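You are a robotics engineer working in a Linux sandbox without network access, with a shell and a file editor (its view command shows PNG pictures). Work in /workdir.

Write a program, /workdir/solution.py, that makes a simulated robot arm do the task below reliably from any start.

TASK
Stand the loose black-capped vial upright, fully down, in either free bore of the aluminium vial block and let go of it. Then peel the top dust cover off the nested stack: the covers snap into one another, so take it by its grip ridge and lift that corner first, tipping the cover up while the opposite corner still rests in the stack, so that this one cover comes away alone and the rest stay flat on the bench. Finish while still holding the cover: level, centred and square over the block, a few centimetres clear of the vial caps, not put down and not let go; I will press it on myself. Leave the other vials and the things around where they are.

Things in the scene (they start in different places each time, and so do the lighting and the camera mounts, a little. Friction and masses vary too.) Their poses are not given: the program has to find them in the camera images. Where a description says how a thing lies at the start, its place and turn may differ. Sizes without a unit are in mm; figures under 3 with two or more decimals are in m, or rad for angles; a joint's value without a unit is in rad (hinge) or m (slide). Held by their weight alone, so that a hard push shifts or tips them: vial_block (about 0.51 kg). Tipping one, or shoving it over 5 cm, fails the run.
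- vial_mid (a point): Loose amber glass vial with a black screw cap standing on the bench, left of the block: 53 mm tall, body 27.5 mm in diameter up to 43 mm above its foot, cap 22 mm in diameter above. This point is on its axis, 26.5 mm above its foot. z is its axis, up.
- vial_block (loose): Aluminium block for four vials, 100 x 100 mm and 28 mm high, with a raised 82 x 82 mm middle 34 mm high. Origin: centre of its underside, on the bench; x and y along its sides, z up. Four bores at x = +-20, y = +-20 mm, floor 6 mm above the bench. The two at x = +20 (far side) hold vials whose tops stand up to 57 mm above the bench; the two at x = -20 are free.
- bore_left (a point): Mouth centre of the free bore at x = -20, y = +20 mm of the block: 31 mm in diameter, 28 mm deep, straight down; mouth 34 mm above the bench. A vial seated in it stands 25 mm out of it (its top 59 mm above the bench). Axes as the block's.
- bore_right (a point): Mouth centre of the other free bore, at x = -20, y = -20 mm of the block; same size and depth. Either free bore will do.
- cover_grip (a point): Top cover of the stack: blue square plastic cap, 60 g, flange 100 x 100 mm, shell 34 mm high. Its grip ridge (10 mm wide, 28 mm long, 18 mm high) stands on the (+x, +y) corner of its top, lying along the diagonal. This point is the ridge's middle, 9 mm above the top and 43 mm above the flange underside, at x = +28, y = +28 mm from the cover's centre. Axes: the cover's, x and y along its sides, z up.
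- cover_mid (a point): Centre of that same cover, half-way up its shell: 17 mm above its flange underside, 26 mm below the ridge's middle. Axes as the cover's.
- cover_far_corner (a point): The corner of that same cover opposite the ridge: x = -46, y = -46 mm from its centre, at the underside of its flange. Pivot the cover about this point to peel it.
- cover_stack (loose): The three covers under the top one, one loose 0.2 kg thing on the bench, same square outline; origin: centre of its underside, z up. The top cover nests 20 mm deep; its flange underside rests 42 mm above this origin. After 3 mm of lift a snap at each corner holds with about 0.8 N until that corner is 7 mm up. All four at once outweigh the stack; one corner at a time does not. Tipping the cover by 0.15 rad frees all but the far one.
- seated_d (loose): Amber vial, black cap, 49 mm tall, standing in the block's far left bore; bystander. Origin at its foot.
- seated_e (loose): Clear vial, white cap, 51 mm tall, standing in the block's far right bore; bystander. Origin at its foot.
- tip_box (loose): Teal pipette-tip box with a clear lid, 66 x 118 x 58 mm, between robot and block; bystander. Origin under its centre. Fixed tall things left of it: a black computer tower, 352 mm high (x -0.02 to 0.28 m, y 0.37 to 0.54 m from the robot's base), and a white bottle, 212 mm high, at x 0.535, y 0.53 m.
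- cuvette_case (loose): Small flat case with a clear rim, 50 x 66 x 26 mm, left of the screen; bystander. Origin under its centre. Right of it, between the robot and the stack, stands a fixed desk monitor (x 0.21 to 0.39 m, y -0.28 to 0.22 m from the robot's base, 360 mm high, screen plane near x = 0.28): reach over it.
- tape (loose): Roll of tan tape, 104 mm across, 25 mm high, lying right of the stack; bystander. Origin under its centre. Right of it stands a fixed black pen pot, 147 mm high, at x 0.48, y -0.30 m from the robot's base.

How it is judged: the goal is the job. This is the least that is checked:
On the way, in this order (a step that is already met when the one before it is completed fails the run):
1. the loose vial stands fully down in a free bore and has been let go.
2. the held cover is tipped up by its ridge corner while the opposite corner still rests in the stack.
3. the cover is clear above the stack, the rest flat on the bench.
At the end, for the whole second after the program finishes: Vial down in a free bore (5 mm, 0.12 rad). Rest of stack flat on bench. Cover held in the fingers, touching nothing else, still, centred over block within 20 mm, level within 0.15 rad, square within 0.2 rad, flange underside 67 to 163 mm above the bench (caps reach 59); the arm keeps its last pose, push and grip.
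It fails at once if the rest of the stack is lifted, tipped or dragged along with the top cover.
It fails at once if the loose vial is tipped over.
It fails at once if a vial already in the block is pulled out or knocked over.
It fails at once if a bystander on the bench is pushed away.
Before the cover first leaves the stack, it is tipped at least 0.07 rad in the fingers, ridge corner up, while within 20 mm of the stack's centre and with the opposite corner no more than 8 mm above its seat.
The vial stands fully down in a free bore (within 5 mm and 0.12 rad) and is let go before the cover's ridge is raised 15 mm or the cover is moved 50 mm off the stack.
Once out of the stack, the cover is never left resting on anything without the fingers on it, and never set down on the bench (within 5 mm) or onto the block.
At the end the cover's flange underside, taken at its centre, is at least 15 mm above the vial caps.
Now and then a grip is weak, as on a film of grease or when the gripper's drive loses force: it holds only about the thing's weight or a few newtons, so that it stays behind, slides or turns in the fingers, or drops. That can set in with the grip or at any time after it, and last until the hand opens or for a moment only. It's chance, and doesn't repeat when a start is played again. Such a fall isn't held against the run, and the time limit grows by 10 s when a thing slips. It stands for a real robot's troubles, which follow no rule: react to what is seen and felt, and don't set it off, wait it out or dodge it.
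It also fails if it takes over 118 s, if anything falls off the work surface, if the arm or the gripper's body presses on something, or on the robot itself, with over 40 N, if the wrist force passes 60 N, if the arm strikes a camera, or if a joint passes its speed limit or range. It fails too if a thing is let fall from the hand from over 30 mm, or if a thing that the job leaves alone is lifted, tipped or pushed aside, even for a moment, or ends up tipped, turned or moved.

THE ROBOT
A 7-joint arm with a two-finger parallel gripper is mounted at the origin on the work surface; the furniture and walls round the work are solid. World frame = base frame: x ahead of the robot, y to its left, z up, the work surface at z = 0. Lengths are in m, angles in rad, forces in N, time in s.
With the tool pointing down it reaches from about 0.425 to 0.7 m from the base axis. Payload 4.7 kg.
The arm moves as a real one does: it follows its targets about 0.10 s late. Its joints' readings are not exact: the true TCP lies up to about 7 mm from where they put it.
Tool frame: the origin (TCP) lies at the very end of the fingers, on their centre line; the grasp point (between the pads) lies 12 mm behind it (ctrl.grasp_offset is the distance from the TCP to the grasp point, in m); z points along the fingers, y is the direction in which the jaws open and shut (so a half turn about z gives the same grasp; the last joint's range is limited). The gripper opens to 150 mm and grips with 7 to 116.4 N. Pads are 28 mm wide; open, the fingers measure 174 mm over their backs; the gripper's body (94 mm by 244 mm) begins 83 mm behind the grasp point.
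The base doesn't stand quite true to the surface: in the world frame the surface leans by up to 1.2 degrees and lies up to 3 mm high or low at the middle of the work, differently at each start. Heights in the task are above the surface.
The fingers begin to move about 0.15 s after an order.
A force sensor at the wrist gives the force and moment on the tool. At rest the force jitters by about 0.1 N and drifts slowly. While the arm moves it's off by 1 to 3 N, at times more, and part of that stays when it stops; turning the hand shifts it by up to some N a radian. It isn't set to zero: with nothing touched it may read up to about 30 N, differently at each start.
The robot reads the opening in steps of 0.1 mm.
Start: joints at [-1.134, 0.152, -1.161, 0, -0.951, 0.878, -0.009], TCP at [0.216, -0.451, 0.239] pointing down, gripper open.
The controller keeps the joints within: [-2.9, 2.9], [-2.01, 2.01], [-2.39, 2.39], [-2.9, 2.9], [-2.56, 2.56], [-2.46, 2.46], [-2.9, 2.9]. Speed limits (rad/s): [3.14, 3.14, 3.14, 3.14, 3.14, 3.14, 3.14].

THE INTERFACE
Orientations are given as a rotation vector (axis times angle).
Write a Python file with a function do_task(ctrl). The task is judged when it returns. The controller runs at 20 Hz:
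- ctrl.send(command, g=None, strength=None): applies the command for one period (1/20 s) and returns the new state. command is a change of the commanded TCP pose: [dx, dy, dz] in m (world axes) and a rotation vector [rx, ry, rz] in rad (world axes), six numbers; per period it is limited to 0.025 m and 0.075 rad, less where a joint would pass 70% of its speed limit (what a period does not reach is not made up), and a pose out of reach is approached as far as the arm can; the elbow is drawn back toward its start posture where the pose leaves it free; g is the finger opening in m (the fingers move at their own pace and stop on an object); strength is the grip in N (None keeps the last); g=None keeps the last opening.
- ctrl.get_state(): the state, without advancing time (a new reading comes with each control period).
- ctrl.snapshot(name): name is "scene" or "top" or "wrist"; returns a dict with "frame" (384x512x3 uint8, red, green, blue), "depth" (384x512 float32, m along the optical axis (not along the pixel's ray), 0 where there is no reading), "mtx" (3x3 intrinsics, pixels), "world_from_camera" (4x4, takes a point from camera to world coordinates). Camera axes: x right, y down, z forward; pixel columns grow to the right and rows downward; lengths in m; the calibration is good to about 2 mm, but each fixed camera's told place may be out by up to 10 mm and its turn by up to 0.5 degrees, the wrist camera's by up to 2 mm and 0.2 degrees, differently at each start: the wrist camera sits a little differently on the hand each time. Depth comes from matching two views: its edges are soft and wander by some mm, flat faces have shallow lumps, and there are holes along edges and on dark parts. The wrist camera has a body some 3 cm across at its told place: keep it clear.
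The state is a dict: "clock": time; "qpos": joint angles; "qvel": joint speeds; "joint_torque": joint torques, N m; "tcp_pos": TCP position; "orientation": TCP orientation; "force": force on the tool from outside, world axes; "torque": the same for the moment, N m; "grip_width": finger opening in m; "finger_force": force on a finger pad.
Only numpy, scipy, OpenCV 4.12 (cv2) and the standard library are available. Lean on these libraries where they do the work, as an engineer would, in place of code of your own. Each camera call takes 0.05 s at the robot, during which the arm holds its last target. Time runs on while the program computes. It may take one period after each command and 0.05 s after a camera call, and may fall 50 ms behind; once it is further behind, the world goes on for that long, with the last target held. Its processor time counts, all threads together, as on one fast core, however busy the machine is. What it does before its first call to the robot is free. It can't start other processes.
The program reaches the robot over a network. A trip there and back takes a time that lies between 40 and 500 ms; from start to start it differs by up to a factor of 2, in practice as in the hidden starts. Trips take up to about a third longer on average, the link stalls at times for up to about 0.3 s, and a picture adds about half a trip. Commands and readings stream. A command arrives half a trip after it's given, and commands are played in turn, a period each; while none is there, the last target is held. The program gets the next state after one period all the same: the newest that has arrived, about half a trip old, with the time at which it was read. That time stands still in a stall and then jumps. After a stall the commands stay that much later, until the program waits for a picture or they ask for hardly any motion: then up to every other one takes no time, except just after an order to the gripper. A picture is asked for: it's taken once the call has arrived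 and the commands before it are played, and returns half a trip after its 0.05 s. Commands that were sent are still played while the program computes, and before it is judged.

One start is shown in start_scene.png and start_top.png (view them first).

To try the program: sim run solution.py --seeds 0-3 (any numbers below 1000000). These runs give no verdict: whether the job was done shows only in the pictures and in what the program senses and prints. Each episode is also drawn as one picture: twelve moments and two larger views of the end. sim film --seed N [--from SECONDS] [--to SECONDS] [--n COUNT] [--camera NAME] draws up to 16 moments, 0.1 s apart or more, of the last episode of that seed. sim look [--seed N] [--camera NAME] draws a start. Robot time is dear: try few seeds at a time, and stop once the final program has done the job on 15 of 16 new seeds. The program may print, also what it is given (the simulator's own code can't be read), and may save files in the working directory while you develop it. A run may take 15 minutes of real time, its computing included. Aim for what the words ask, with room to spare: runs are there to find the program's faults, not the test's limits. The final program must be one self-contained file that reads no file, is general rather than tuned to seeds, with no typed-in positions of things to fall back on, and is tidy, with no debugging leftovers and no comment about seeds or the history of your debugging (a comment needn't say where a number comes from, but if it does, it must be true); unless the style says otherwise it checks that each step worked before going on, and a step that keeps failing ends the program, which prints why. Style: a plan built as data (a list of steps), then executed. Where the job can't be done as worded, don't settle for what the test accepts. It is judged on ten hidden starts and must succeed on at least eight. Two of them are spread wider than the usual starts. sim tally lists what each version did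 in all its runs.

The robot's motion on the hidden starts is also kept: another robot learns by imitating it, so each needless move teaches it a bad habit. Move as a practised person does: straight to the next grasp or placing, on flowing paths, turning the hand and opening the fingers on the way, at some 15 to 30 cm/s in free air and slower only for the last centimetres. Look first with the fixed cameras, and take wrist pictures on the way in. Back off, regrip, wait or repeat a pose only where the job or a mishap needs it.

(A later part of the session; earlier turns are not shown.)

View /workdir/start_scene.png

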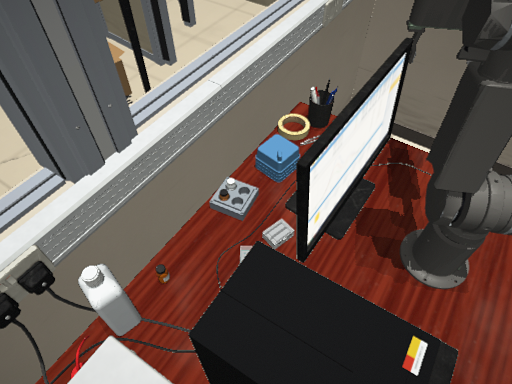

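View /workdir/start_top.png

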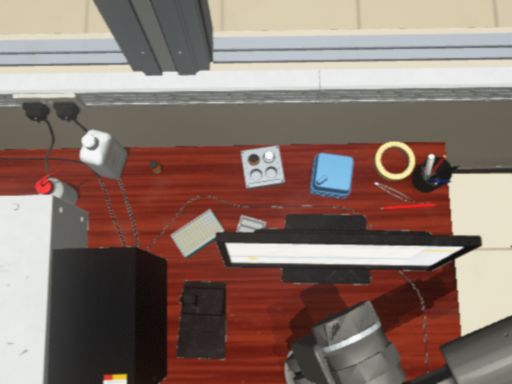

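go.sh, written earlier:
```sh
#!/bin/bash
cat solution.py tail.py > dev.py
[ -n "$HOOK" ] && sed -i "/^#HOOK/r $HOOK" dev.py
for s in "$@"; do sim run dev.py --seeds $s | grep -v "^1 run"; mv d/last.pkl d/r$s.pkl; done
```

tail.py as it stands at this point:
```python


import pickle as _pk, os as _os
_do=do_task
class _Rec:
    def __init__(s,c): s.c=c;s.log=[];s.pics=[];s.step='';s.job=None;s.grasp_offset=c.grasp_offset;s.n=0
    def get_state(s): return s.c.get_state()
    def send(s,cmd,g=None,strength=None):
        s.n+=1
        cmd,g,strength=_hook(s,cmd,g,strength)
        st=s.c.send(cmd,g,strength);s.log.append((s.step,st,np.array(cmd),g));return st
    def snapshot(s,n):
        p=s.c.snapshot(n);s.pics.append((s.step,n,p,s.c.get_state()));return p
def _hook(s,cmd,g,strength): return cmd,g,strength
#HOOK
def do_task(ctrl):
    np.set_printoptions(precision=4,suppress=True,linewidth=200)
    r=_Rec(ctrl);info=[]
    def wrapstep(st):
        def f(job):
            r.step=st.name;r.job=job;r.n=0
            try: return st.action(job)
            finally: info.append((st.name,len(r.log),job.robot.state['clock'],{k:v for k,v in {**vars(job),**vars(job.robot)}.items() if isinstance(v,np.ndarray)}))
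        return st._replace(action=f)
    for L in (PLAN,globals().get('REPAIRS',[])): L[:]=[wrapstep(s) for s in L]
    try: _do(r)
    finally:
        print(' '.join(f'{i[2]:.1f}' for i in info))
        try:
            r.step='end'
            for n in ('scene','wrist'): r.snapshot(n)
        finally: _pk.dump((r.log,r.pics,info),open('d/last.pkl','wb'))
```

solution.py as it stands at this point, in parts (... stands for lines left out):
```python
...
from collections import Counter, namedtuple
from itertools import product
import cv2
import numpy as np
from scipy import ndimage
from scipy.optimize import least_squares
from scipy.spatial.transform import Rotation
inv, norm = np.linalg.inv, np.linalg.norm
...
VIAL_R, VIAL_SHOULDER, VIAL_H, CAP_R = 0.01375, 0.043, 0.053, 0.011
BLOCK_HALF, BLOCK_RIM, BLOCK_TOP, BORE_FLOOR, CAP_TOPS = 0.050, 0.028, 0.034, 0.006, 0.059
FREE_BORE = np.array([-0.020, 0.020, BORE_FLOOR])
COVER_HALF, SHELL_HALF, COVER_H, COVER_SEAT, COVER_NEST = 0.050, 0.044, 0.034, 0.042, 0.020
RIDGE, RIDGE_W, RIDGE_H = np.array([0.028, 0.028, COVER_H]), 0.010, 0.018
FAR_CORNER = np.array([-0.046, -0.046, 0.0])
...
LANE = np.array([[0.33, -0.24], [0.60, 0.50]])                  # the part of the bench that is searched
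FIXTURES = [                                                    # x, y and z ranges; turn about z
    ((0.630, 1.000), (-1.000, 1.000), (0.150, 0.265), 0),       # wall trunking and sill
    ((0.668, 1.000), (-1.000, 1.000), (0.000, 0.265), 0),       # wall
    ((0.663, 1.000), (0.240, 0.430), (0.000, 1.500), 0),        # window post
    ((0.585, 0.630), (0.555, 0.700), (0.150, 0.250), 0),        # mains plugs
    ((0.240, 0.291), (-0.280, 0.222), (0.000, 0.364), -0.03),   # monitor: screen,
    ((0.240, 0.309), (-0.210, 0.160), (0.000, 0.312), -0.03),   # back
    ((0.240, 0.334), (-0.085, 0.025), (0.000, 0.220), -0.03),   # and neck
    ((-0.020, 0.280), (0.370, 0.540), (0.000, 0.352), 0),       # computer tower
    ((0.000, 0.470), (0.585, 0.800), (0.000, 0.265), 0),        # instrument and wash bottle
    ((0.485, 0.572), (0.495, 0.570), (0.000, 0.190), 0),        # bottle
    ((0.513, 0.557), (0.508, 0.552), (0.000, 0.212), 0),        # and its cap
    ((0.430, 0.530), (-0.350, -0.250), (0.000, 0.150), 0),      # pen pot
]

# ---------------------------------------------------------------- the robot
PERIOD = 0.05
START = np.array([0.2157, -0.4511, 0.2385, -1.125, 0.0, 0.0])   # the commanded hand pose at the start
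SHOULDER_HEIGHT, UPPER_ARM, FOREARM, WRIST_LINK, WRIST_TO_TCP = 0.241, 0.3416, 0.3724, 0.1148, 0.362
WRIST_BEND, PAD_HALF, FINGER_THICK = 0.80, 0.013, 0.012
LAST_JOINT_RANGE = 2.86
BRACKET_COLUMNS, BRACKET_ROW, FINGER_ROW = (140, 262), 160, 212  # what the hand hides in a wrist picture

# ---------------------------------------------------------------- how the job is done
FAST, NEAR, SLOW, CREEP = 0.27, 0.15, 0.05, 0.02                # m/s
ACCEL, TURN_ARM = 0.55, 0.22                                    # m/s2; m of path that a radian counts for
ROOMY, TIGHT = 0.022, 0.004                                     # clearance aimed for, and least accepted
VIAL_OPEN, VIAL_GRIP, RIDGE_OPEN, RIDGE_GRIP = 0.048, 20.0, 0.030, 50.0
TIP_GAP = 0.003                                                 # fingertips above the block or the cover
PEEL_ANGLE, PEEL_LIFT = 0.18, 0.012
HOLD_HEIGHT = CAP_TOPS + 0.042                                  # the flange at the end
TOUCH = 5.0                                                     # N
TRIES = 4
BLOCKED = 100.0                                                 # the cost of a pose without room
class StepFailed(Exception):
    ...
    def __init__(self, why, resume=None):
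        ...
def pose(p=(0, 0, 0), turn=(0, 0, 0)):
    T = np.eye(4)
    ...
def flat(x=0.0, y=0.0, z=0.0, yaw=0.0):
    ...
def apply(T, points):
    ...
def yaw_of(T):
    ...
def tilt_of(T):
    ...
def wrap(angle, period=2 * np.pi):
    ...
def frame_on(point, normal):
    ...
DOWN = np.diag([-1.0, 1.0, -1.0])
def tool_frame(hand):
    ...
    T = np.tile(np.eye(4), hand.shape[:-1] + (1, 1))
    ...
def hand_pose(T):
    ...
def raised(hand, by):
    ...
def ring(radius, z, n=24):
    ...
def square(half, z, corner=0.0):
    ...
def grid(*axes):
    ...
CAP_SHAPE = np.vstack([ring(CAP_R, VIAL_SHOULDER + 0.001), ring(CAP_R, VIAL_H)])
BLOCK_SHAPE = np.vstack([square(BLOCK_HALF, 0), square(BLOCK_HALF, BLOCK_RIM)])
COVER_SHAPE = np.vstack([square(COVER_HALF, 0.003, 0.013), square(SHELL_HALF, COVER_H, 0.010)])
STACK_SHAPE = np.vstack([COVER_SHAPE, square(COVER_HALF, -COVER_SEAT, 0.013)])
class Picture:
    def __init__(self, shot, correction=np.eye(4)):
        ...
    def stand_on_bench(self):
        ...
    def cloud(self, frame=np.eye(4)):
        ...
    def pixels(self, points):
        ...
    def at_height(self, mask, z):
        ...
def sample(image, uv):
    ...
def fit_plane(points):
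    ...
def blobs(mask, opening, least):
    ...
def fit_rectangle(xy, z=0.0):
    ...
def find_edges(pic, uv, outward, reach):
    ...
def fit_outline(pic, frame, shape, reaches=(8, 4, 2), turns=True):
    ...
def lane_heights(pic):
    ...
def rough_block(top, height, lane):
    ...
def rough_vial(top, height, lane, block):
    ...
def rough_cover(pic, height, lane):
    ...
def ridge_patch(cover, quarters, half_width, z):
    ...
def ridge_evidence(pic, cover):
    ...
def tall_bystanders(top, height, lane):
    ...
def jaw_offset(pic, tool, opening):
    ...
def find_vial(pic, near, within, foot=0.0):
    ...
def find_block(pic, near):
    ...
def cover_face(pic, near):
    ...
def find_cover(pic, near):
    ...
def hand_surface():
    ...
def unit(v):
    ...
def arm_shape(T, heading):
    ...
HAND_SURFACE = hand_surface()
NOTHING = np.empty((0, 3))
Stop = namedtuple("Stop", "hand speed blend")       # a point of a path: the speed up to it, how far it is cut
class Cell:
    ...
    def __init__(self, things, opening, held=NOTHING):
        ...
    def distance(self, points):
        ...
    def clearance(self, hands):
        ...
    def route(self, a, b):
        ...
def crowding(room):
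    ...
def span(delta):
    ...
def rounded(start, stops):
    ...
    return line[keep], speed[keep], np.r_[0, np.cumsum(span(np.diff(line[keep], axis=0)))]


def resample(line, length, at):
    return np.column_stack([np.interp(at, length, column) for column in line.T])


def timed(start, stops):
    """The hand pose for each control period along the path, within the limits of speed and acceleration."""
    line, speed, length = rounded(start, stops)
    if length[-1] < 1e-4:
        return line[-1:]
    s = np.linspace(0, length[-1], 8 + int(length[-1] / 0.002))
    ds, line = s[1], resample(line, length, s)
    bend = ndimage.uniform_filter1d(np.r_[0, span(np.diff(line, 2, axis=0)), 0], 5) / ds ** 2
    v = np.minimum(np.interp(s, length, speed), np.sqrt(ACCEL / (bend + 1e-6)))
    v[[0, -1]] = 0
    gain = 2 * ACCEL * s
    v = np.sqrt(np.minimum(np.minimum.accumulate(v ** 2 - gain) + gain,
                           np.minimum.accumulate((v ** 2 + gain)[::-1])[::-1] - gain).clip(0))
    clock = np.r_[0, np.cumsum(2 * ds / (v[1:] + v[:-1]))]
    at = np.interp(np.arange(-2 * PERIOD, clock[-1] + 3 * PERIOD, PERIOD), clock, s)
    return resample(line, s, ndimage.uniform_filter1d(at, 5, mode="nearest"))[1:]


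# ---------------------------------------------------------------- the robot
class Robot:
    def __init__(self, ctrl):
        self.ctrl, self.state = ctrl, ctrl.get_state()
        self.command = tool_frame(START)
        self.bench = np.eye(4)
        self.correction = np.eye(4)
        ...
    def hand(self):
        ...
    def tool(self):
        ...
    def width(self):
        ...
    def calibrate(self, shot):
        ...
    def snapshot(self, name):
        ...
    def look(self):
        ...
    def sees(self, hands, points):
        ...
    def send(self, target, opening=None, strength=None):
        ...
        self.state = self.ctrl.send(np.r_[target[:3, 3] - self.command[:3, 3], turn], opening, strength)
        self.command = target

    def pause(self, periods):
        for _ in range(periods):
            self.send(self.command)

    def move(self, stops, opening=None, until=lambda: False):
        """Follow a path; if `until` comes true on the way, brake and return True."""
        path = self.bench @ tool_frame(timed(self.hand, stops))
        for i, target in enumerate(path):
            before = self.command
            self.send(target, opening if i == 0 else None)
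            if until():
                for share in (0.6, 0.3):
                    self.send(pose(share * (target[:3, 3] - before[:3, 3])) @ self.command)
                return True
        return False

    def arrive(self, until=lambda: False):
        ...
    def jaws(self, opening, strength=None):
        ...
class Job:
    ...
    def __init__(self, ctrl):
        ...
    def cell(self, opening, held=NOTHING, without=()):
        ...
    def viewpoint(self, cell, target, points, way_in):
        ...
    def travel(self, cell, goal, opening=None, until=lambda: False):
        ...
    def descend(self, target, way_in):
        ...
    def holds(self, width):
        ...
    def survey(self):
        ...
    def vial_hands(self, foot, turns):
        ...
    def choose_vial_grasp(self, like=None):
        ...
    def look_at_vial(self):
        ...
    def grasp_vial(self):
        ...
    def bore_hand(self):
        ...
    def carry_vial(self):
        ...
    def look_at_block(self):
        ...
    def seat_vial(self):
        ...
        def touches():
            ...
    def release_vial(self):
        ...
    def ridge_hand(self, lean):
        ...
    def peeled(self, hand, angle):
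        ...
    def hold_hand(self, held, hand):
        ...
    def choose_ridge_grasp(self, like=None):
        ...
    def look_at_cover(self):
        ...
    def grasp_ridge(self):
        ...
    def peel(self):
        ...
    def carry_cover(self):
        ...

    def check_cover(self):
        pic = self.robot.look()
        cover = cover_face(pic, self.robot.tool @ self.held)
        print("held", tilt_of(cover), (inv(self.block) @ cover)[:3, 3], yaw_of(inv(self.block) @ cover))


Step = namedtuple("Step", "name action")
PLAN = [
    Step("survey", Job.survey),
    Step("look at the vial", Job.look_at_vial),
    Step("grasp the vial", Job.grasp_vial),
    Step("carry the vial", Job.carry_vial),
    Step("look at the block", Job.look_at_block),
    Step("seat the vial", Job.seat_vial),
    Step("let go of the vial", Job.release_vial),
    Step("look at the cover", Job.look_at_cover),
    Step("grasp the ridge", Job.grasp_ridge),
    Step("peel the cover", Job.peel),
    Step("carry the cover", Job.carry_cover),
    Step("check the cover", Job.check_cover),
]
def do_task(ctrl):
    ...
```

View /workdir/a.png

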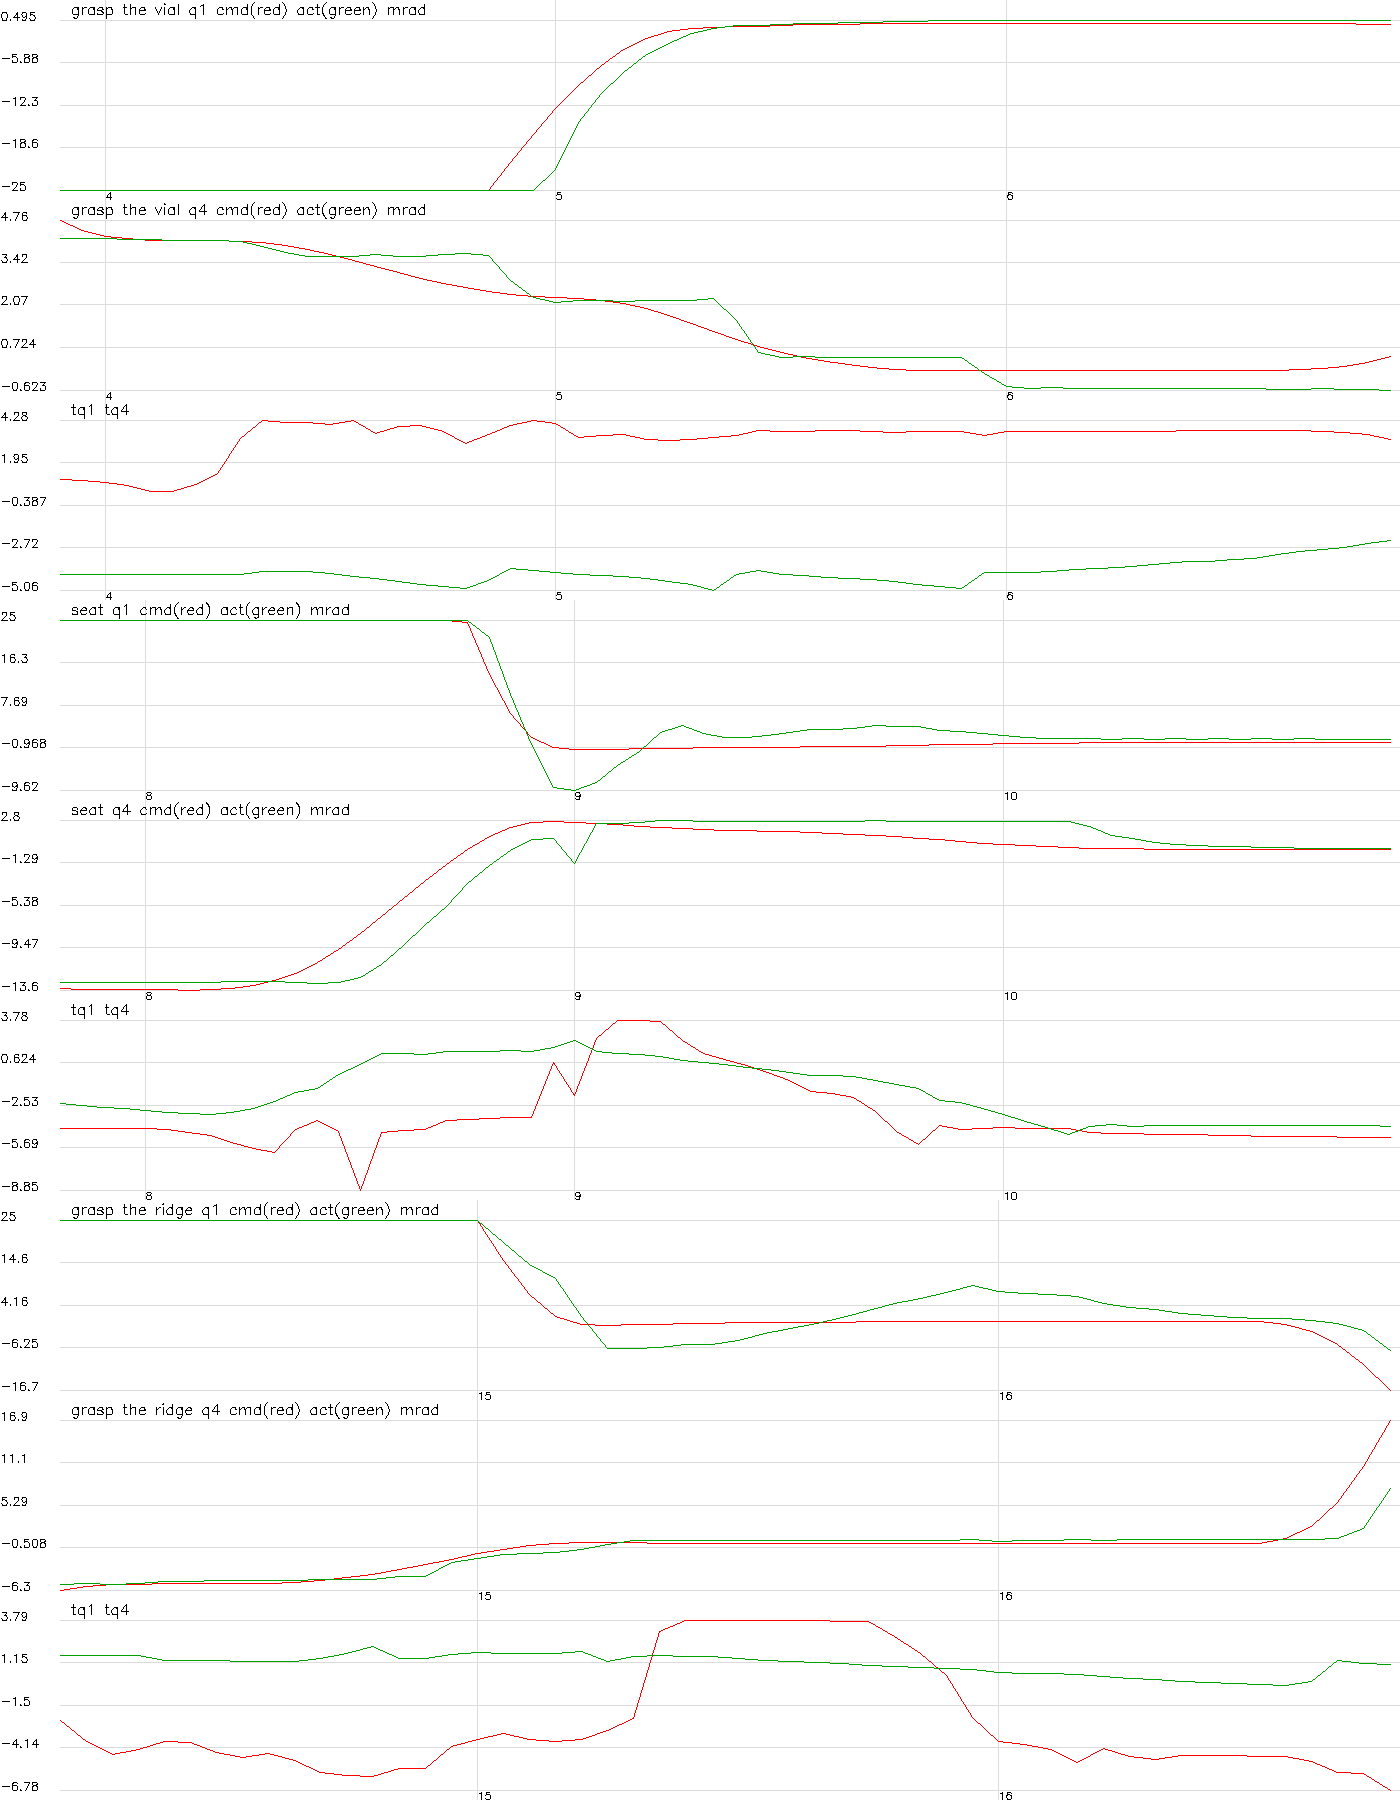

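```bash
cd /workdir; cat > an3.py <<'E'
import sys,pickle
from solution import *
np.set_printoptions(precision=1,suppress=True,linewidth=200)
n=sys.argv[1];log,pics,info=pickle.load(open(f'd/r{n}.pkl','rb'))
I={i[0]:i[3] for i in info};told=I['survey']['camera']@inv(I['survey']['correction'])
for st,nm,p,s in pics[3:]:
    if nm=='wrist':
        c=I.get(st,info[-1][3])['command'];T=p['world_from_camera']@inv(told);print(st,(T-c)[:3,3]*1e3,(s['tcp_pos']-c[:3,3])*1e3,s['qvel']*100)
G=I['grasp the ridge'];H=inv(G['command'])@G['bench']@G['cover'];C0=G['bench']@G['cover']
for st,s,c,g in log:
    if st in('peel the cover',) or (st=='grasp the ridge' and s['grip_width']<.029):
        T=inv(C0)@pose(s['tcp_pos'],s['orientation'])@H;print(round(s['clock'],2),(apply(T,FAR_CORNER)-FAR_CORNER)*1e3,round(tilt_of(T),3),s['force'],s['grip_width'])
E
python3 an3.py 0; sim film --seed 0 --from 19.4 --to 23 --n 12 --camera scene
```

```text
look at the vial [-1.3 -0.3 -0.3] [-0.7 -0.  -0.1] [ 0.   0.3  0.2 -0.   0.1 -0.2 -0. ]
look at the block [0.4 1.3 1.2] [-0.1  0.5  0.3] [-0.2 -0.1 -0.5 -0.  -0.  -0.2  0. ]
let go of the vial [-0.4  1.3  1.8] [-0.6  1.1  1. ] [ 0.1  1.2  0.2  0.   0.3 -0.2  0.3]
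look at the cover [-0.3 -0.4  0.1] [-0.2  0.8  0.1] [ 1.9  0.2  0.2 -0.  -0.   0.  -0. ]
peel the cover [ 0.  -0.6 -3. ] [-0.3 -0.4 -2.2] [-0.1 -0.9 -0.1  0.1 -0.3  0.4  0.2]
check the cover [-2.   0.5  0.9] [-1.2  0.1  0.2] [ 0.1  0.4  0.2 -0.2  0.3 -0.  -0. ]
end [-0.5  0.2 -0.1] [-0.3  0.2  0. ] [ 0.1 -0.1  0.   0.   0.  -0.2 -0. ]
19.48 [ 5.2 -0.4  0.2] 0.001 [ 1.4  4.1 -4.3] 0.02838
19.57 [ 4.2 -0.3  0.2] 0.0 [ 1.6  3.5 -3.5] 0.013028999999999999
19.62 [ 4.2 -0.5  0.1] 0.0 [ 1.1  4.9 -2.9] 0.009675
19.64 [ 4.1 -0.6  0.1] 0.0 [ 1.4  4.  -3.7] 0.009675
19.69 [ 3.9 -0.6  0.1] 0.0 [ 1.7  4.5 -3.8] 0.009675
19.77 [ 2.9 -0.6  0.1] 0.0 [ 1.8  3.9 -3.8] 0.009675
19.82 [ 2.4 -0.4  0.1] 0.0 [ 1.4  4.6 -3.5] 0.009675
19.87 [ 2.  -0.3  0.1] 0.0 [ 1.3  4.5 -3.8] 0.009675
19.92 [ 1.7 -0.5  0.1] 0.0 [ 1.2  4.5 -3.6] 0.009675
19.96 [ 1.4 -0.7  0.2] 0.001 [ 1.5  4.5 -3.7] 0.009675
20.01 [ 1.2 -0.7  0.2] 0.001 [ 1.4  4.7 -4.1] 0.009675
20.04 [ 1.  -0.8  0.2] 0.001 [ 1.3  4.7 -4. ] 0.009675
20.07 [ 0.8 -0.7  0.2] 0.001 [ 1.6  4.9 -4.1] 0.009675
20.12 [ 0.6 -0.7  0.2] 0.001 [ 1.4  4.9 -3.9] 0.009675
20.18 [ 0.2 -0.7  0.1] 0.001 [ 1.   6.1 -0. ] 0.009675
20.23 [-0.1 -0.8 -0.1] 0.002 [0.6 6.3 5.9] 0.009675
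20.31 [ 0.2 -0.6 -0.8] 0.008 [1.3 7.3 8.3] 0.009675
20.36 [ 0.4 -0.5 -1.4] 0.015 [0.9 7.3 5.7] 0.009675
20.42 [ 0.2 -0.4 -2. ] 0.025 [1.  6.7 4.2] 0.009675
20.47 [-0.2 -0.5 -2.3] 0.034 [0.4 6.2 4. ] 0.009675
20.52 [-0.4 -0.5 -2.4] 0.045 [0.6 5.5 3.5] 0.009675
20.57 [-0.7 -0.4 -2.6] 0.055 [0.7 5.3 3.2] 0.009675
20.6 [-0.9 -0.3 -2.6] 0.06 [1.1 5.  2.9] 0.009675
20.65 [-1.5 -0.  -2.7] 0.07 [1.  4.8 2.5] 0.009675
20.69 [-1.5  0.  -2.8] 0.079 [1.2 5.1 2.3] 0.009675
20.72 [-1.6  0.1 -2.8] 0.084 [0.6 4.9 2.4] 0.009675
20.77 [-1.5  0.3 -2.9] 0.094 [0.  5.7 3.2] 0.009675
20.87 [-0.5  0.  -3. ] 0.115 [1.4 6.1 2.5] 0.009675
20.91 [-0.6 -0.3 -3.1] 0.123 [0.9 5.6 1.5] 0.009675
20.96 [-0.8 -0.4 -3.3] 0.133 [1.2 5.4 1.9] 0.009675
21.01 [-0.9 -0.5 -3.3] 0.143 [0.5 5.8 1.6] 0.009675
21.06 [-1.1 -0.7 -3.4] 0.152 [0.7 5.1 1.4] 0.009675
21.11 [-1.6 -1.1 -3.4] 0.16 [1.6 5.1 0.8] 0.009675
21.17 [-2.6 -1.8 -2.9] 0.166 [ 2.9  3.7 -3.7] 0.009675
21.22 [-2.5 -1.8 -1.7] 0.171 [ 3.4  3.6 -4.8] 0.009675
21.26 [-2.5 -1.1  0.3] 0.174 [ 2.4  3.4 -4.5] 0.009675
picture: /workdir/pics/part_0_0.png
```

View /workdir/pics/part_0_0.png

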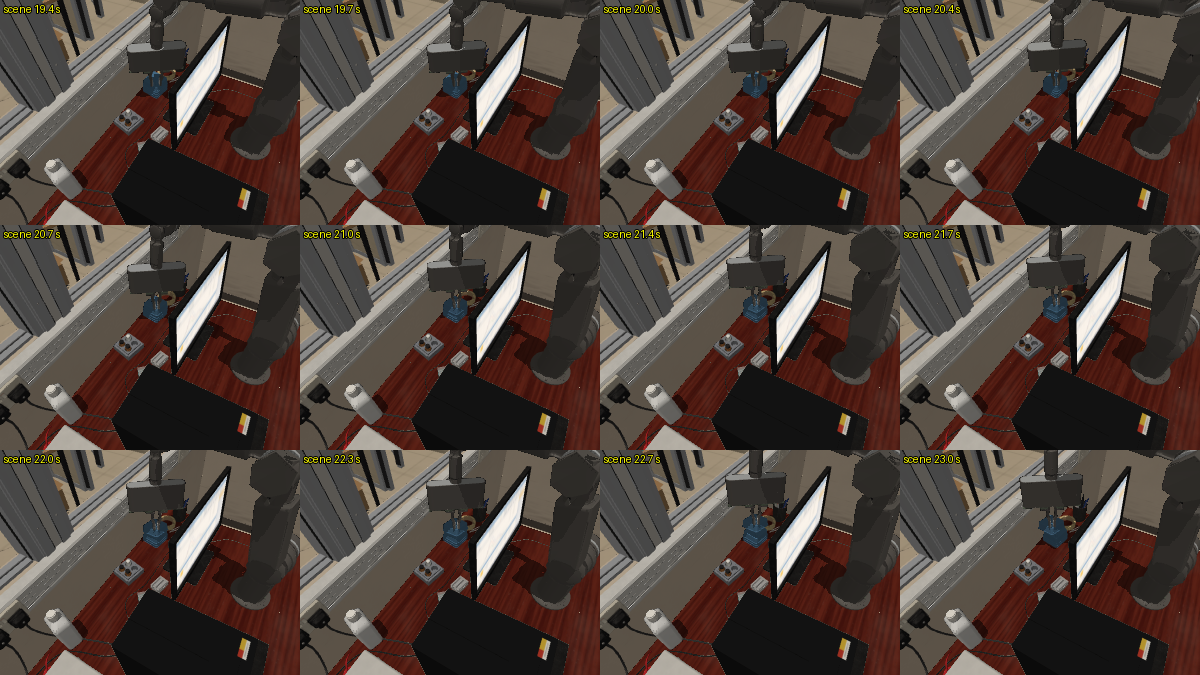

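```bash
cd /workdir; python3 - <<'E'
s=open('solution.py').read()
def rep(a,b):
    global s
    assert s.count(a)==1,a
    s=s.replace(a,b)
rep('''ACCEL, TURN_ARM = 0.55, 0.22                                    # m/s2; m of path that a radian counts for
''','''ACCEL, SOFT = 0.55, 0.18                                        # m/s2; braking harder than SOFT, the arm
                                                                # coasts some mm through its gears' play
TURN_ARM = 0.22                                                 # m of path that a radian counts for
''')
rep("0.048, 20.0, 0.030","0.048, 15.0, 0.030")
rep("def timed(start, stops):","def timed(start, stops, braking):")
rep("np.sqrt(ACCEL / (bend + 1e-6))","np.sqrt(braking / (bend + 1e-6))")
a=s.index("    gain = 2 * ACCEL * s");b=s.index("# ---------------------------------------------------------------- the robot\nclass")
s=s[:a]+'''    gain, loss = 2 * ACCEL * s, 2 * braking * s
    v = np.sqrt(np.minimum(np.minimum.accumulate(v ** 2 - gain) + gain,
                           np.minimum.accumulate((v ** 2 + loss)[::-1])[::-1] - loss).clip(0))
    clock = np.r_[0, np.cumsum(2 * ds / (v[1:] + v[:-1]))]
    at = np.interp(np.arange(-2 * PERIOD, clock[-1] + 3 * PERIOD, PERIOD), clock, s)
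    return ndimage.uniform_filter1d(resample(line, s, at), 5, axis=0, mode="nearest")[1:]


'''+s[b:]
a=s.index("    def move(self, stops");
s=s[:a]+'''    def move(self, stops, braking=ACCEL, opening=None, until=lambda: False):
        """Follow a path; if `until` comes true on the way, brake and return True."""
        for i, target in enumerate(self.bench @ tool_frame(timed(self.hand, stops, braking))):
            step = target[:3, 3] - self.command[:3, 3]
            self.send(target, opening if i == 0 else None)
            if until():
                for share in (0.6, 0.3):
                    self.send(pose(share * step) @ self.command)
                return True
        return False

    def settle(self, sideways=0.002, until=lambda: False):
        """Wait until the readings show the arm at rest on its target; True if `until` comes true first."""
        for _ in range(30):
            if until():
                return True
            off = self.state["tcp_pos"] - self.command[:3, 3]
            if norm(off[:2]) < sideways and abs(off[2]) < 0.002 and abs(self.state["qvel"][0]) < 0.008:
                break
            self.pause(1)
        return False

    def jaws(self, opening, strength=None):
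        """Open or close the fingers and wait until they have arrived or stopped on something."""
        start, widths = self.width, {}
        self.send(self.command, opening, strength)
        for _ in range(40):
            self.pause(1)
            widths[self.state["clock"]] = self.width
            last = list(widths.values())[-2:]
            stopped = abs(self.width - start) > 0.002 and len(last) == 2 and np.ptp(last) < 0.0003
            if stopped or abs(self.width - opening) < 0.003:
                break


# ---------------------------------------------------------------- the job
class Job:
    """What is known of the scene, and the steps of the plan."""

    def __init__(self, ctrl):
        self.robot = Robot(ctrl)
        self.vial = self.block = self.stack = self.cover = None     # frames of the things
        self.bystanders = []
        self.grasp = self.view = None                               # hand poses: the next grasp, the look at it
        self.held = self.gripped = None                             # the held thing in the tool frame; its width
        self.way_out = []                                           # stops that the next path begins with
        self.aim = np.zeros(3)                                      # what a touch on the bore's rim has taught

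    # ---- shared by the steps
    def cell(self, opening, held=NOTHING, without=()):
        things = {
            "block": [(self.block, [BLOCK_HALF, BLOCK_HALF, BLOCK_TOP]),
                      (self.block @ flat(x=0.020), [VIAL_R, 0.020 + VIAL_R, CAP_TOPS])],
            "vial": [(self.vial, [VIAL_R, VIAL_R, VIAL_H])],
            "stack": [(self.stack, [COVER_HALF, COVER_HALF, COVER_SEAT + COVER_NEST])],
            "cover": [(self.cover, [COVER_HALF, COVER_HALF, COVER_H]),
                      (self.cover @ flat(*RIDGE), [RIDGE_W, RIDGE_W, RIDGE_H])],
        }
        boxes = [box for name in things if name not in without for box in things[name]]
        return Cell(boxes + self.bystanders, opening, held)

    def best_view(self, cell, views, cost, points, goal):
        """The cheapest of the hand poses that has the points in view and room there and on to the goal."""
        order = np.argsort(cost)
        order = order[self.robot.sees(views[order], points)]
        views, cost, total = views[order], cost[order], np.full(len(order), np.inf)
        for i in range(0, len(views), 60):
            if cost[i] > total.min():
                break
            some = slice(i, i + 60)
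            room = np.minimum(cell.clearance(views[some]), cell.clearance(0.6 * views[some] + 0.4 * goal))
            total[some] = cost[some] + 0.15 * crowding(room)
        if not (total < 0.15 * BLOCKED).any():
            raise StepFailed("there is no clear place to look from")
        return views[total.argmin()]

    def viewpoint(self, cell, target, points, above, start):
        """A hand pose on the way from `start` to `target`, turned as there, that has the points in view."""
        offsets = grid(np.arange(-0.13, 0.041, 0.01), np.arange(-0.12, 0.121, 0.015), np.arange(above, 0.22, 0.02))
        views = target + np.c_[apply(flat(yaw=target[3]), offsets), np.zeros_like(offsets)]
        cost = norm(views[:, :3] - start[:3], axis=1) + 2.5 * norm(offsets, axis=1)
        return self.best_view(cell, views, cost, points, raised(target, above))

    def travel(self, cell, goal, opening=None, until=lambda: False):
        way_out, self.way_out = self.way_out, []
        start = way_out[-1].hand if way_out else self.robot.hand
        return self.robot.move(way_out + cell.route(start, goal), ACCEL, opening, until)

    def take_hold(self, above, strength, thing, width):
        """Go from the viewpoint in over the grasp, down onto it, and close; True if the thing is held."""
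        robot = self.robot
        robot.move([Stop(raised(self.grasp, above), NEAR, above / 2), Stop(self.grasp, NEAR, 0)], SOFT)
        robot.settle(0.001)
        robot.jaws(0.0, strength)
        self.held, self.gripped = inv(robot.tool) @ thing, robot.width
        return abs(robot.width - width) < 0.004

    def let_go(self, opening):
        """Open the fingers; the next path begins straight up."""
        self.robot.jaws(opening)
        self.way_out = [Stop(raised(self.robot.hand, 0.050), NEAR, 0.025)]

    def slipped(self):
        return self.robot.width < self.gripped - 0.002

    # ---- looking round
    def survey(self):
        robot = self.robot
        shots = {name: robot.snapshot(name) for name in ("top", "scene", "wrist")}
        robot.calibrate(shots["wrist"])
        top, side = Picture(shots["top"]), Picture(shots["scene"])
        robot.bench = top.stand_on_bench()
        side.stand_on_bench()
        heights = lane_heights(top)
        self.block = rough_block(top, *heights)
        self.vial = rough_vial(top, *heights, self.block)
        self.bystanders = tall_bystanders(top, *heights)
        cover, from_side = rough_cover(top, *heights), rough_cover(side, *lane_heights(side))
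        evidence = ridge_evidence(top, cover)
        evidence += np.roll(ridge_evidence(side, from_side), round((yaw_of(from_side) - yaw_of(cover)) / (np.pi / 2)))
        self.cover = cover @ flat(yaw=evidence.argmax() * np.pi / 2)
        self.stack = cover @ flat(z=-COVER_SEAT)

    # ---- the vial
    def vial_hands(self, foot, turns):
        """Hand poses that hold a vial with its foot there, so high that the fingertips will clear the block."""
        height = BLOCK_TOP - BORE_FLOOR + TIP_GAP + PAD_HALF * abs(np.sin(turns[:, 1]))
        return np.c_[np.tile(foot[:2], (len(turns), 1)), foot[2] + height, turns, np.zeros(len(turns))]

    def choose_vial_grasp(self, like=None):
        """The least turn and lean with room at the vial, just before it, and at the bore."""
        turns = grid(np.arange(-1.5, 1.51, 0.15), np.arange(-0.40, 0.21, 0.05))
        hands, bare = self.vial_hands(self.vial[:3, 3], turns), Cell([], VIAL_OPEN)
        at_bore = self.vial_hands(apply(self.block, FREE_BORE), turns * [0, 1] + [yaw_of(self.block), 0])
        cost = crowding(self.cell(VIAL_OPEN, without=["vial"]).clearance(hands)) + crowding(bare.clearance(at_bore))
        cost += 0.7 * abs(turns[:, 0] - yaw_of(self.block)) + 1.5 * abs(turns[:, 1])
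        if like is None:
            back = np.c_[np.cos(turns[:, 0]), np.sin(turns[:, 0]), np.zeros((len(turns), 4))]
            cost += 40 * np.maximum(ROOMY - bare.clearance(raised(hands - 0.05 * back, 0.05)), 0)
        else:
            cost += abs(turns - like[3:5]) @ [2, 5]
        if cost.min() >= BLOCKED:
            raise StepFailed("there is no room for the hand at the vial")
        self.grasp = hands[cost.argmin()]

    def look_at_vial(self):
        robot = self.robot
        self.choose_vial_grasp()
        cell, around = self.cell(VIAL_OPEN), apply(self.vial, ring(0.030, VIAL_H, 8))
        self.travel(cell, self.viewpoint(cell, self.grasp, around, 0.05, robot.hand), VIAL_OPEN)
        pic = robot.look()
        vial, share = find_vial(pic, self.vial, 0.035), 0
        if vial is not None:
            vial, share = fit_outline(pic, flat(*vial[:2, 3]), CAP_SHAPE, (4, 3, 2), turns=False)
        if share < 0.45:
            raise StepFailed("the wrist camera does not find the vial", "look at the vial")
        print("vial", vial[:3, 3], self.vial[:3, 3], share, self.grasp)
        if self.held is None:                                       # the top camera's error is the same for all
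            shift = pose(vial[:3, 3] - self.vial[:3, 3])
            self.block, self.stack, self.cover = shift @ self.block, shift @ self.stack, shift @ self.cover
            self.bystanders = [(shift @ frame, half) for frame, half in self.bystanders]
        self.vial = vial
        self.choose_vial_grasp(like=self.grasp)

    def grasp_vial(self):
        if not self.take_hold(0.048, VIAL_GRIP, self.vial, 2 * VIAL_R):
            self.let_go(VIAL_OPEN)
            raise StepFailed("the fingers missed the vial", "look at the vial")
        self.held[1, 3] -= apply(self.held, [0, 0, VIAL_SHOULDER])[1]   # the jaws have centred it
        self.way_out = [Stop(raised(self.grasp, 0.058), NEAR, 0.033)]

    def bore_hand(self):
        """The hand pose that stands the held vial on the floor of the bore."""
        turn = flat(yaw=yaw_of(self.block) - hand_pose(inv(self.held))[3])
        return hand_pose(pose(apply(self.block, FREE_BORE) + self.aim) @ turn @ inv(self.held))

    def carry_vial(self):
        robot = self.robot
        cell = self.cell(2 * VIAL_R, apply(self.held, ring(VIAL_R, 0, 6)), without=["vial"])
        corners = apply(self.block, square(BLOCK_HALF, BLOCK_RIM))
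        if self.travel(cell, self.viewpoint(cell, self.bore_hand(), corners, 0.06, robot.hand), until=self.slipped):
            raise StepFailed("the vial slipped", "look at the vial")

    def look_at_block(self):
        block, share = find_block(self.robot.look(), self.block)
        print("block", block[:3, 3], self.block[:3, 3], share, self.gripped)
        if share < 0.5:
            raise StepFailed("the wrist camera does not find the block")
        self.block = block

    def seat_vial(self):
        robot, seated, depth = self.robot, self.bore_hand(), BLOCK_TOP - BORE_FLOOR
        over = [Stop(raised(seated, depth + 0.028), NEAR, 0.018), Stop(raised(seated, depth + 0.004), NEAR, 0)]
        if robot.move(over, SOFT, until=self.slipped) or robot.settle(0.0006, until=self.slipped):
            raise StepFailed("the vial slipped")
        free = robot.state["force"][2]

        def touches():
            return robot.state["force"][2] > free + TOUCH

        down = [Stop(raised(seated, depth - 0.004), CREEP, 0.001), Stop(raised(seated, -0.0005), SLOW, 0)]
        if (robot.move(down, SOFT, until=touches) or robot.settle(until=touches)) and robot.tool[2, 3] > seated[2] + depth / 2:
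            raise StepFailed("the vial caught on the rim of the bore")
        self.vial = self.block @ pose(FREE_BORE)

    def release_vial(self):
        """Let go, and look at the vial from a place on the way to the cover."""
        robot = self.robot
        self.let_go(0.040)
        start = self.way_out[-1].hand
        self.plan_ridge_approach(start)
        ways = grid(np.linspace(0.1, 1, 10), np.arange(-0.08, 0.021, 0.02), (0, 0.04), (0, 0.03, 0.06))
        views = start + ways[:, :1] * (self.view - start) + np.c_[ways[:, 1:], np.zeros((len(ways), 3))]
        cost = span(views - start) + span(self.view - views) + 0.02 * np.any(views != self.view, axis=1)
        cell, cap = self.cell(0.040), apply(self.vial, ring(CAP_R + 0.003, VIAL_H, 8))
        self.travel(cell, self.best_view(cell, views, cost, cap, self.view))
        vial = find_vial(robot.look(), self.vial, 0.006, BORE_FLOOR)
        print("seated", None if vial is None else vial[:3, 3] - self.vial[:3, 3], span(self.view - robot.hand))
        if vial is None or vial[2, 3] > BORE_FLOOR + 0.004:
            raise StepFailed("the vial is not fully down in the bore")

    # ---- the cover
    def ridge_hand(self, lean):
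        """The hand pose on the ridge, the wrist camera over the cover's middle."""
        outward, up = 0.004 * np.sin(lean), TIP_GAP + PAD_HALF * abs(np.sin(lean))
        return hand_pose(self.cover @ flat(*RIDGE, np.pi / 4) @ tool_frame([outward, 0, up, np.pi, lean, 0]))

    def peeled(self, hand, angle):
        """The hand pose after tipping the cover by `angle` about its far corner."""
        corner = self.cover @ pose(FAR_CORNER)
        return hand_pose(corner @ pose(turn=angle * unit(np.array([1, -1, 0]))) @ inv(corner) @ tool_frame(hand))

    def hold_hand(self, held, hand):
        """The best hand pose, coming from `hand`, that holds the cover square over the block, and its cost."""
        options = grid(range(4), (0, -0.04, 0.04, -0.08, 0.08), (0, 0.012))
        covers = [self.block @ flat(0, 0, HOLD_HEIGHT + up, k * np.pi / 2 + skew) for k, skew, up in options]
        hands = np.array([hand_pose(cover @ inv(held)) for cover in covers])
        cost = crowding(Cell([], RIDGE_W).clearance(hands)) + abs(hands[:, 3] - hand[3]) + abs(options) @ [0, 8, 25]
        return hands[cost.argmin()], cost.min()

    def choose_ridge_grasp(self, like=None):
        """The least lean with room for the grasp, the peel and the last pose."""
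        options, cell = [], Cell([], RIDGE_OPEN)
        for lean in np.arange(-0.30, 0.66, 0.05):
            hand = self.ridge_hand(lean)
            peeled = self.peeled(hand, PEEL_ANGLE)
            cost = crowding(cell.clearance([hand, raised(hand, 0.04), peeled, raised(peeled, 0.04)]).min())
            options.append((cost + 1.2 * abs(lean + 0.05) + (0 if like is None else 3 * abs(lean - like[4])), hand))
        best = 0.7 * BLOCKED
        self.grasp = None
        for cost, hand in sorted(options, key=lambda option: option[0]):
            if cost < best:
                cost += 0.7 * self.hold_hand(inv(tool_frame(hand)) @ self.cover, hand)[1]
                if cost < best:
                    best, self.grasp = cost, hand
        if self.grasp is None:
            raise StepFailed("there is no room for the hand at the ridge")

    def plan_ridge_approach(self, start):
        self.choose_ridge_grasp()
        outline = np.vstack([square(SHELL_HALF, COVER_H, 0.01), RIDGE + ring(0.02, RIDGE_H, 6)])
        self.view = self.viewpoint(self.cell(RIDGE_OPEN), self.grasp, apply(self.cover, outline), 0.05, start)

    def look_at_cover(self):
        robot = self.robot
        if self.view is None:
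            self.plan_ridge_approach(robot.hand)
        view, self.view = self.view, None
        self.travel(self.cell(RIDGE_OPEN), view, RIDGE_OPEN)
        cover = find_cover(robot.look(), self.cover)
        if cover is None:
            raise StepFailed("the wrist camera does not find the cover", "look at the cover")
        print("cover", cover[:3, 3], self.cover[:3, 3], yaw_of(cover), yaw_of(self.cover), self.grasp)
        turned = abs(wrap(yaw_of(cover) - yaw_of(self.cover))) > np.pi / 4
        self.cover, self.stack = cover, flat(*cover[:2, 3], 0, yaw_of(cover))
        if turned:
            raise StepFailed("the ridge is on another corner", "look at the cover")
        self.choose_ridge_grasp(like=self.grasp)

    def grasp_ridge(self):
        if not self.take_hold(0.042, RIDGE_GRIP, self.cover, RIDGE_W):
            self.let_go(RIDGE_OPEN)
            raise StepFailed("the fingers missed the ridge", "look at the cover")

    def peel(self):
        robot = self.robot
        arc = [self.peeled(self.grasp, angle) for angle in np.linspace(0, PEEL_ANGLE, 7)[1:]]
        stops = [Stop(hand, SLOW, 0.004) for hand in arc] + [Stop(raised(arc[-1], PEEL_LIFT), SLOW, 0)]
        if robot.move(stops, SOFT, until=self.slipped):
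            self.let_go(RIDGE_OPEN)
            raise StepFailed("the ridge slipped", "look at the cover")
        pic = robot.look()
        tool = pic.T @ inv(robot.camera)
        cover = cover_face(pic, tool @ self.held)
        print("peeled", tilt_of(cover), apply(cover, FAR_CORNER) - apply(self.cover, FAR_CORNER), tilt_of(inv(tool @ self.held) @ cover), (inv(tool @ self.held) @ cover)[:3, 3])
        self.way_out = [Stop(raised(robot.hand, 0.040), NEAR, 0.020)]

    def carry_cover(self):
        robot = self.robot
        cell = self.cell(RIDGE_W, apply(self.held, square(COVER_HALF, 0, 0.013)), without=["cover"])
        if self.travel(cell, self.hold_hand(self.held, robot.hand)[0], until=self.slipped):
            raise StepFailed("the cover slipped")

    def check_cover(self):
        pic = self.robot.look()
        cover = cover_face(pic, pic.T @ inv(self.robot.camera) @ self.held)
        cover, share = fit_outline(pic, cover, COVER_SHAPE)
        print("held", tilt_of(cover), (inv(self.block) @ cover)[:3, 3], yaw_of(inv(self.block) @ cover), share)


'''+s[s.index('Step = namedtuple("Step"'):]
open('solution.py','w').write(s)
t=open('tail.py').read().replace("('scene','wrist')","('scene','wrist','top')");open('tail.py','w').write(t)
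E
./go.sh 3 4 6
```

```text
seed 3: ran (29.72 s, 0.36 s of it while the program computed)
  peaks (forces smoothed over 0.04 s; joint_speed as a share of its limit): {'wrist_N': 11.33, 'joint_speed': 0.32}
  printed:
    vial [0.4552 0.3729 0.    ] [0.461  0.3618 0.    ] 1.0 [ 0.461   0.3618  0.031   0.15   -0.      0.    ]
    block [0.5013 0.1769 0.    ] [0.503  0.1772 0.    ] 1.0 0.025671
    seated [ 0.0004 -0.0001 -0.    ] 0.5050722950085267
    cover [ 0.4946 -0.038   0.0424] [ 0.4914 -0.0414  0.042 ] -0.0674738649932389 -0.06257260586085285 [ 0.5219 -0.0145  0.0822 -2.4188  0.25    0.    ]
    peeled 0.17998470655601975 [-0.0014  0.001   0.0095] 0.002789633038238925 [0.0001 0.     0.0007]
    held 0.005878046415947489 [-0.0008  0.0013  0.1054] 0.0010218761106258296 0.70625
    Done: the vial is in the block and the cover is held over it.
    1.0 5.9 8.8 10.4 10.9 14.2 16.7 19.8 22.6 24.7 26.6 27.1
seed 3 drawn, picture: /workdir/pics/film_31_3.png
seed 4: ran (29.35 s, 0.32 s of it while the program computed)
  peaks (forces smoothed over 0.04 s; joint_speed as a share of its limit): {'wrist_N': 18.0, 'joint_speed': 0.46}
  printed:
    vial [0.4635 0.4664 0.    ] [0.4632 0.4635 0.    ] 0.9875 [ 0.4632  0.4635  0.0355  1.05   -0.35    0.    ]
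    block [0.4998 0.1863 0.    ] [0.4971 0.1893 0.    ] 1.0 0.025542
    seated [-0.0005  0.0013 -0.0004] 0.033261419464036164
    cover [ 0.5051 -0.0508  0.0422] [ 0.4983 -0.051   0.042 ] 2.9320828695451793 2.9297455314233387 [ 0.4652 -0.0724  0.0796  0.5736 -0.05   -0.    ]
    peeled 0.1668911769394215 [-0.001   0.0019  0.0106] 0.014903723173002207 [-0.0004 -0.0003  0.0014]
    held 0.013417143973728004 [0.0013 0.0003 0.104 ] -3.13895926337434 0.70625
    Done: the vial is in the block and the cover is held over it.
    1.1 6.5 9.4 11.5 12.0 15.5 18.7 20.0 22.4 24.4 26.3 26.8
seed 4 drawn, picture: /workdir/pics/film_32_4.png
seed 6: ran (33.11 s, 0.25 s of it while the program computed)
  peaks (forces smoothed over 0.04 s; joint_speed as a share of its limit): {'wrist_N': 8.99, 'joint_speed': 0.45}
  printed:
    vial [0.5456 0.3307 0.    ] [0.5453 0.3245 0.    ] 0.9875 [ 0.5453  0.3245  0.0336 -0.     -0.2     0.    ]
    block [0.5047 0.1768 0.    ] [0.5122 0.1774 0.    ] 1.0 0.025026
    seated [ 0.0023 -0.0013 -0.0003] 0.37983897367584407
    cover [ 0.4968 -0.0745  0.042 ] [ 0.5    -0.0765  0.042 ] -1.6451078596275155 -1.6434436786834679 [ 0.5268 -0.1075  0.0835  2.2835  0.35   -0.    ]
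    peeled 0.17780194591408757 [-0.0017 -0.0009  0.0103] 0.0024124190055373486 [ 0.0001 -0.0001  0.    ]
    held 0.001323045025009933 [-0.0011  0.0003  0.1014] -1.5673109701753747 0.5875
    Done: the vial is in the block and the cover is held over it.
    1.5 6.2 9.2 10.8 11.5 16.1 19.4 22.3 25.1 27.2 29.3 30.0
seed 6 drawn, picture: /workdir/pics/film_33_6.png
```

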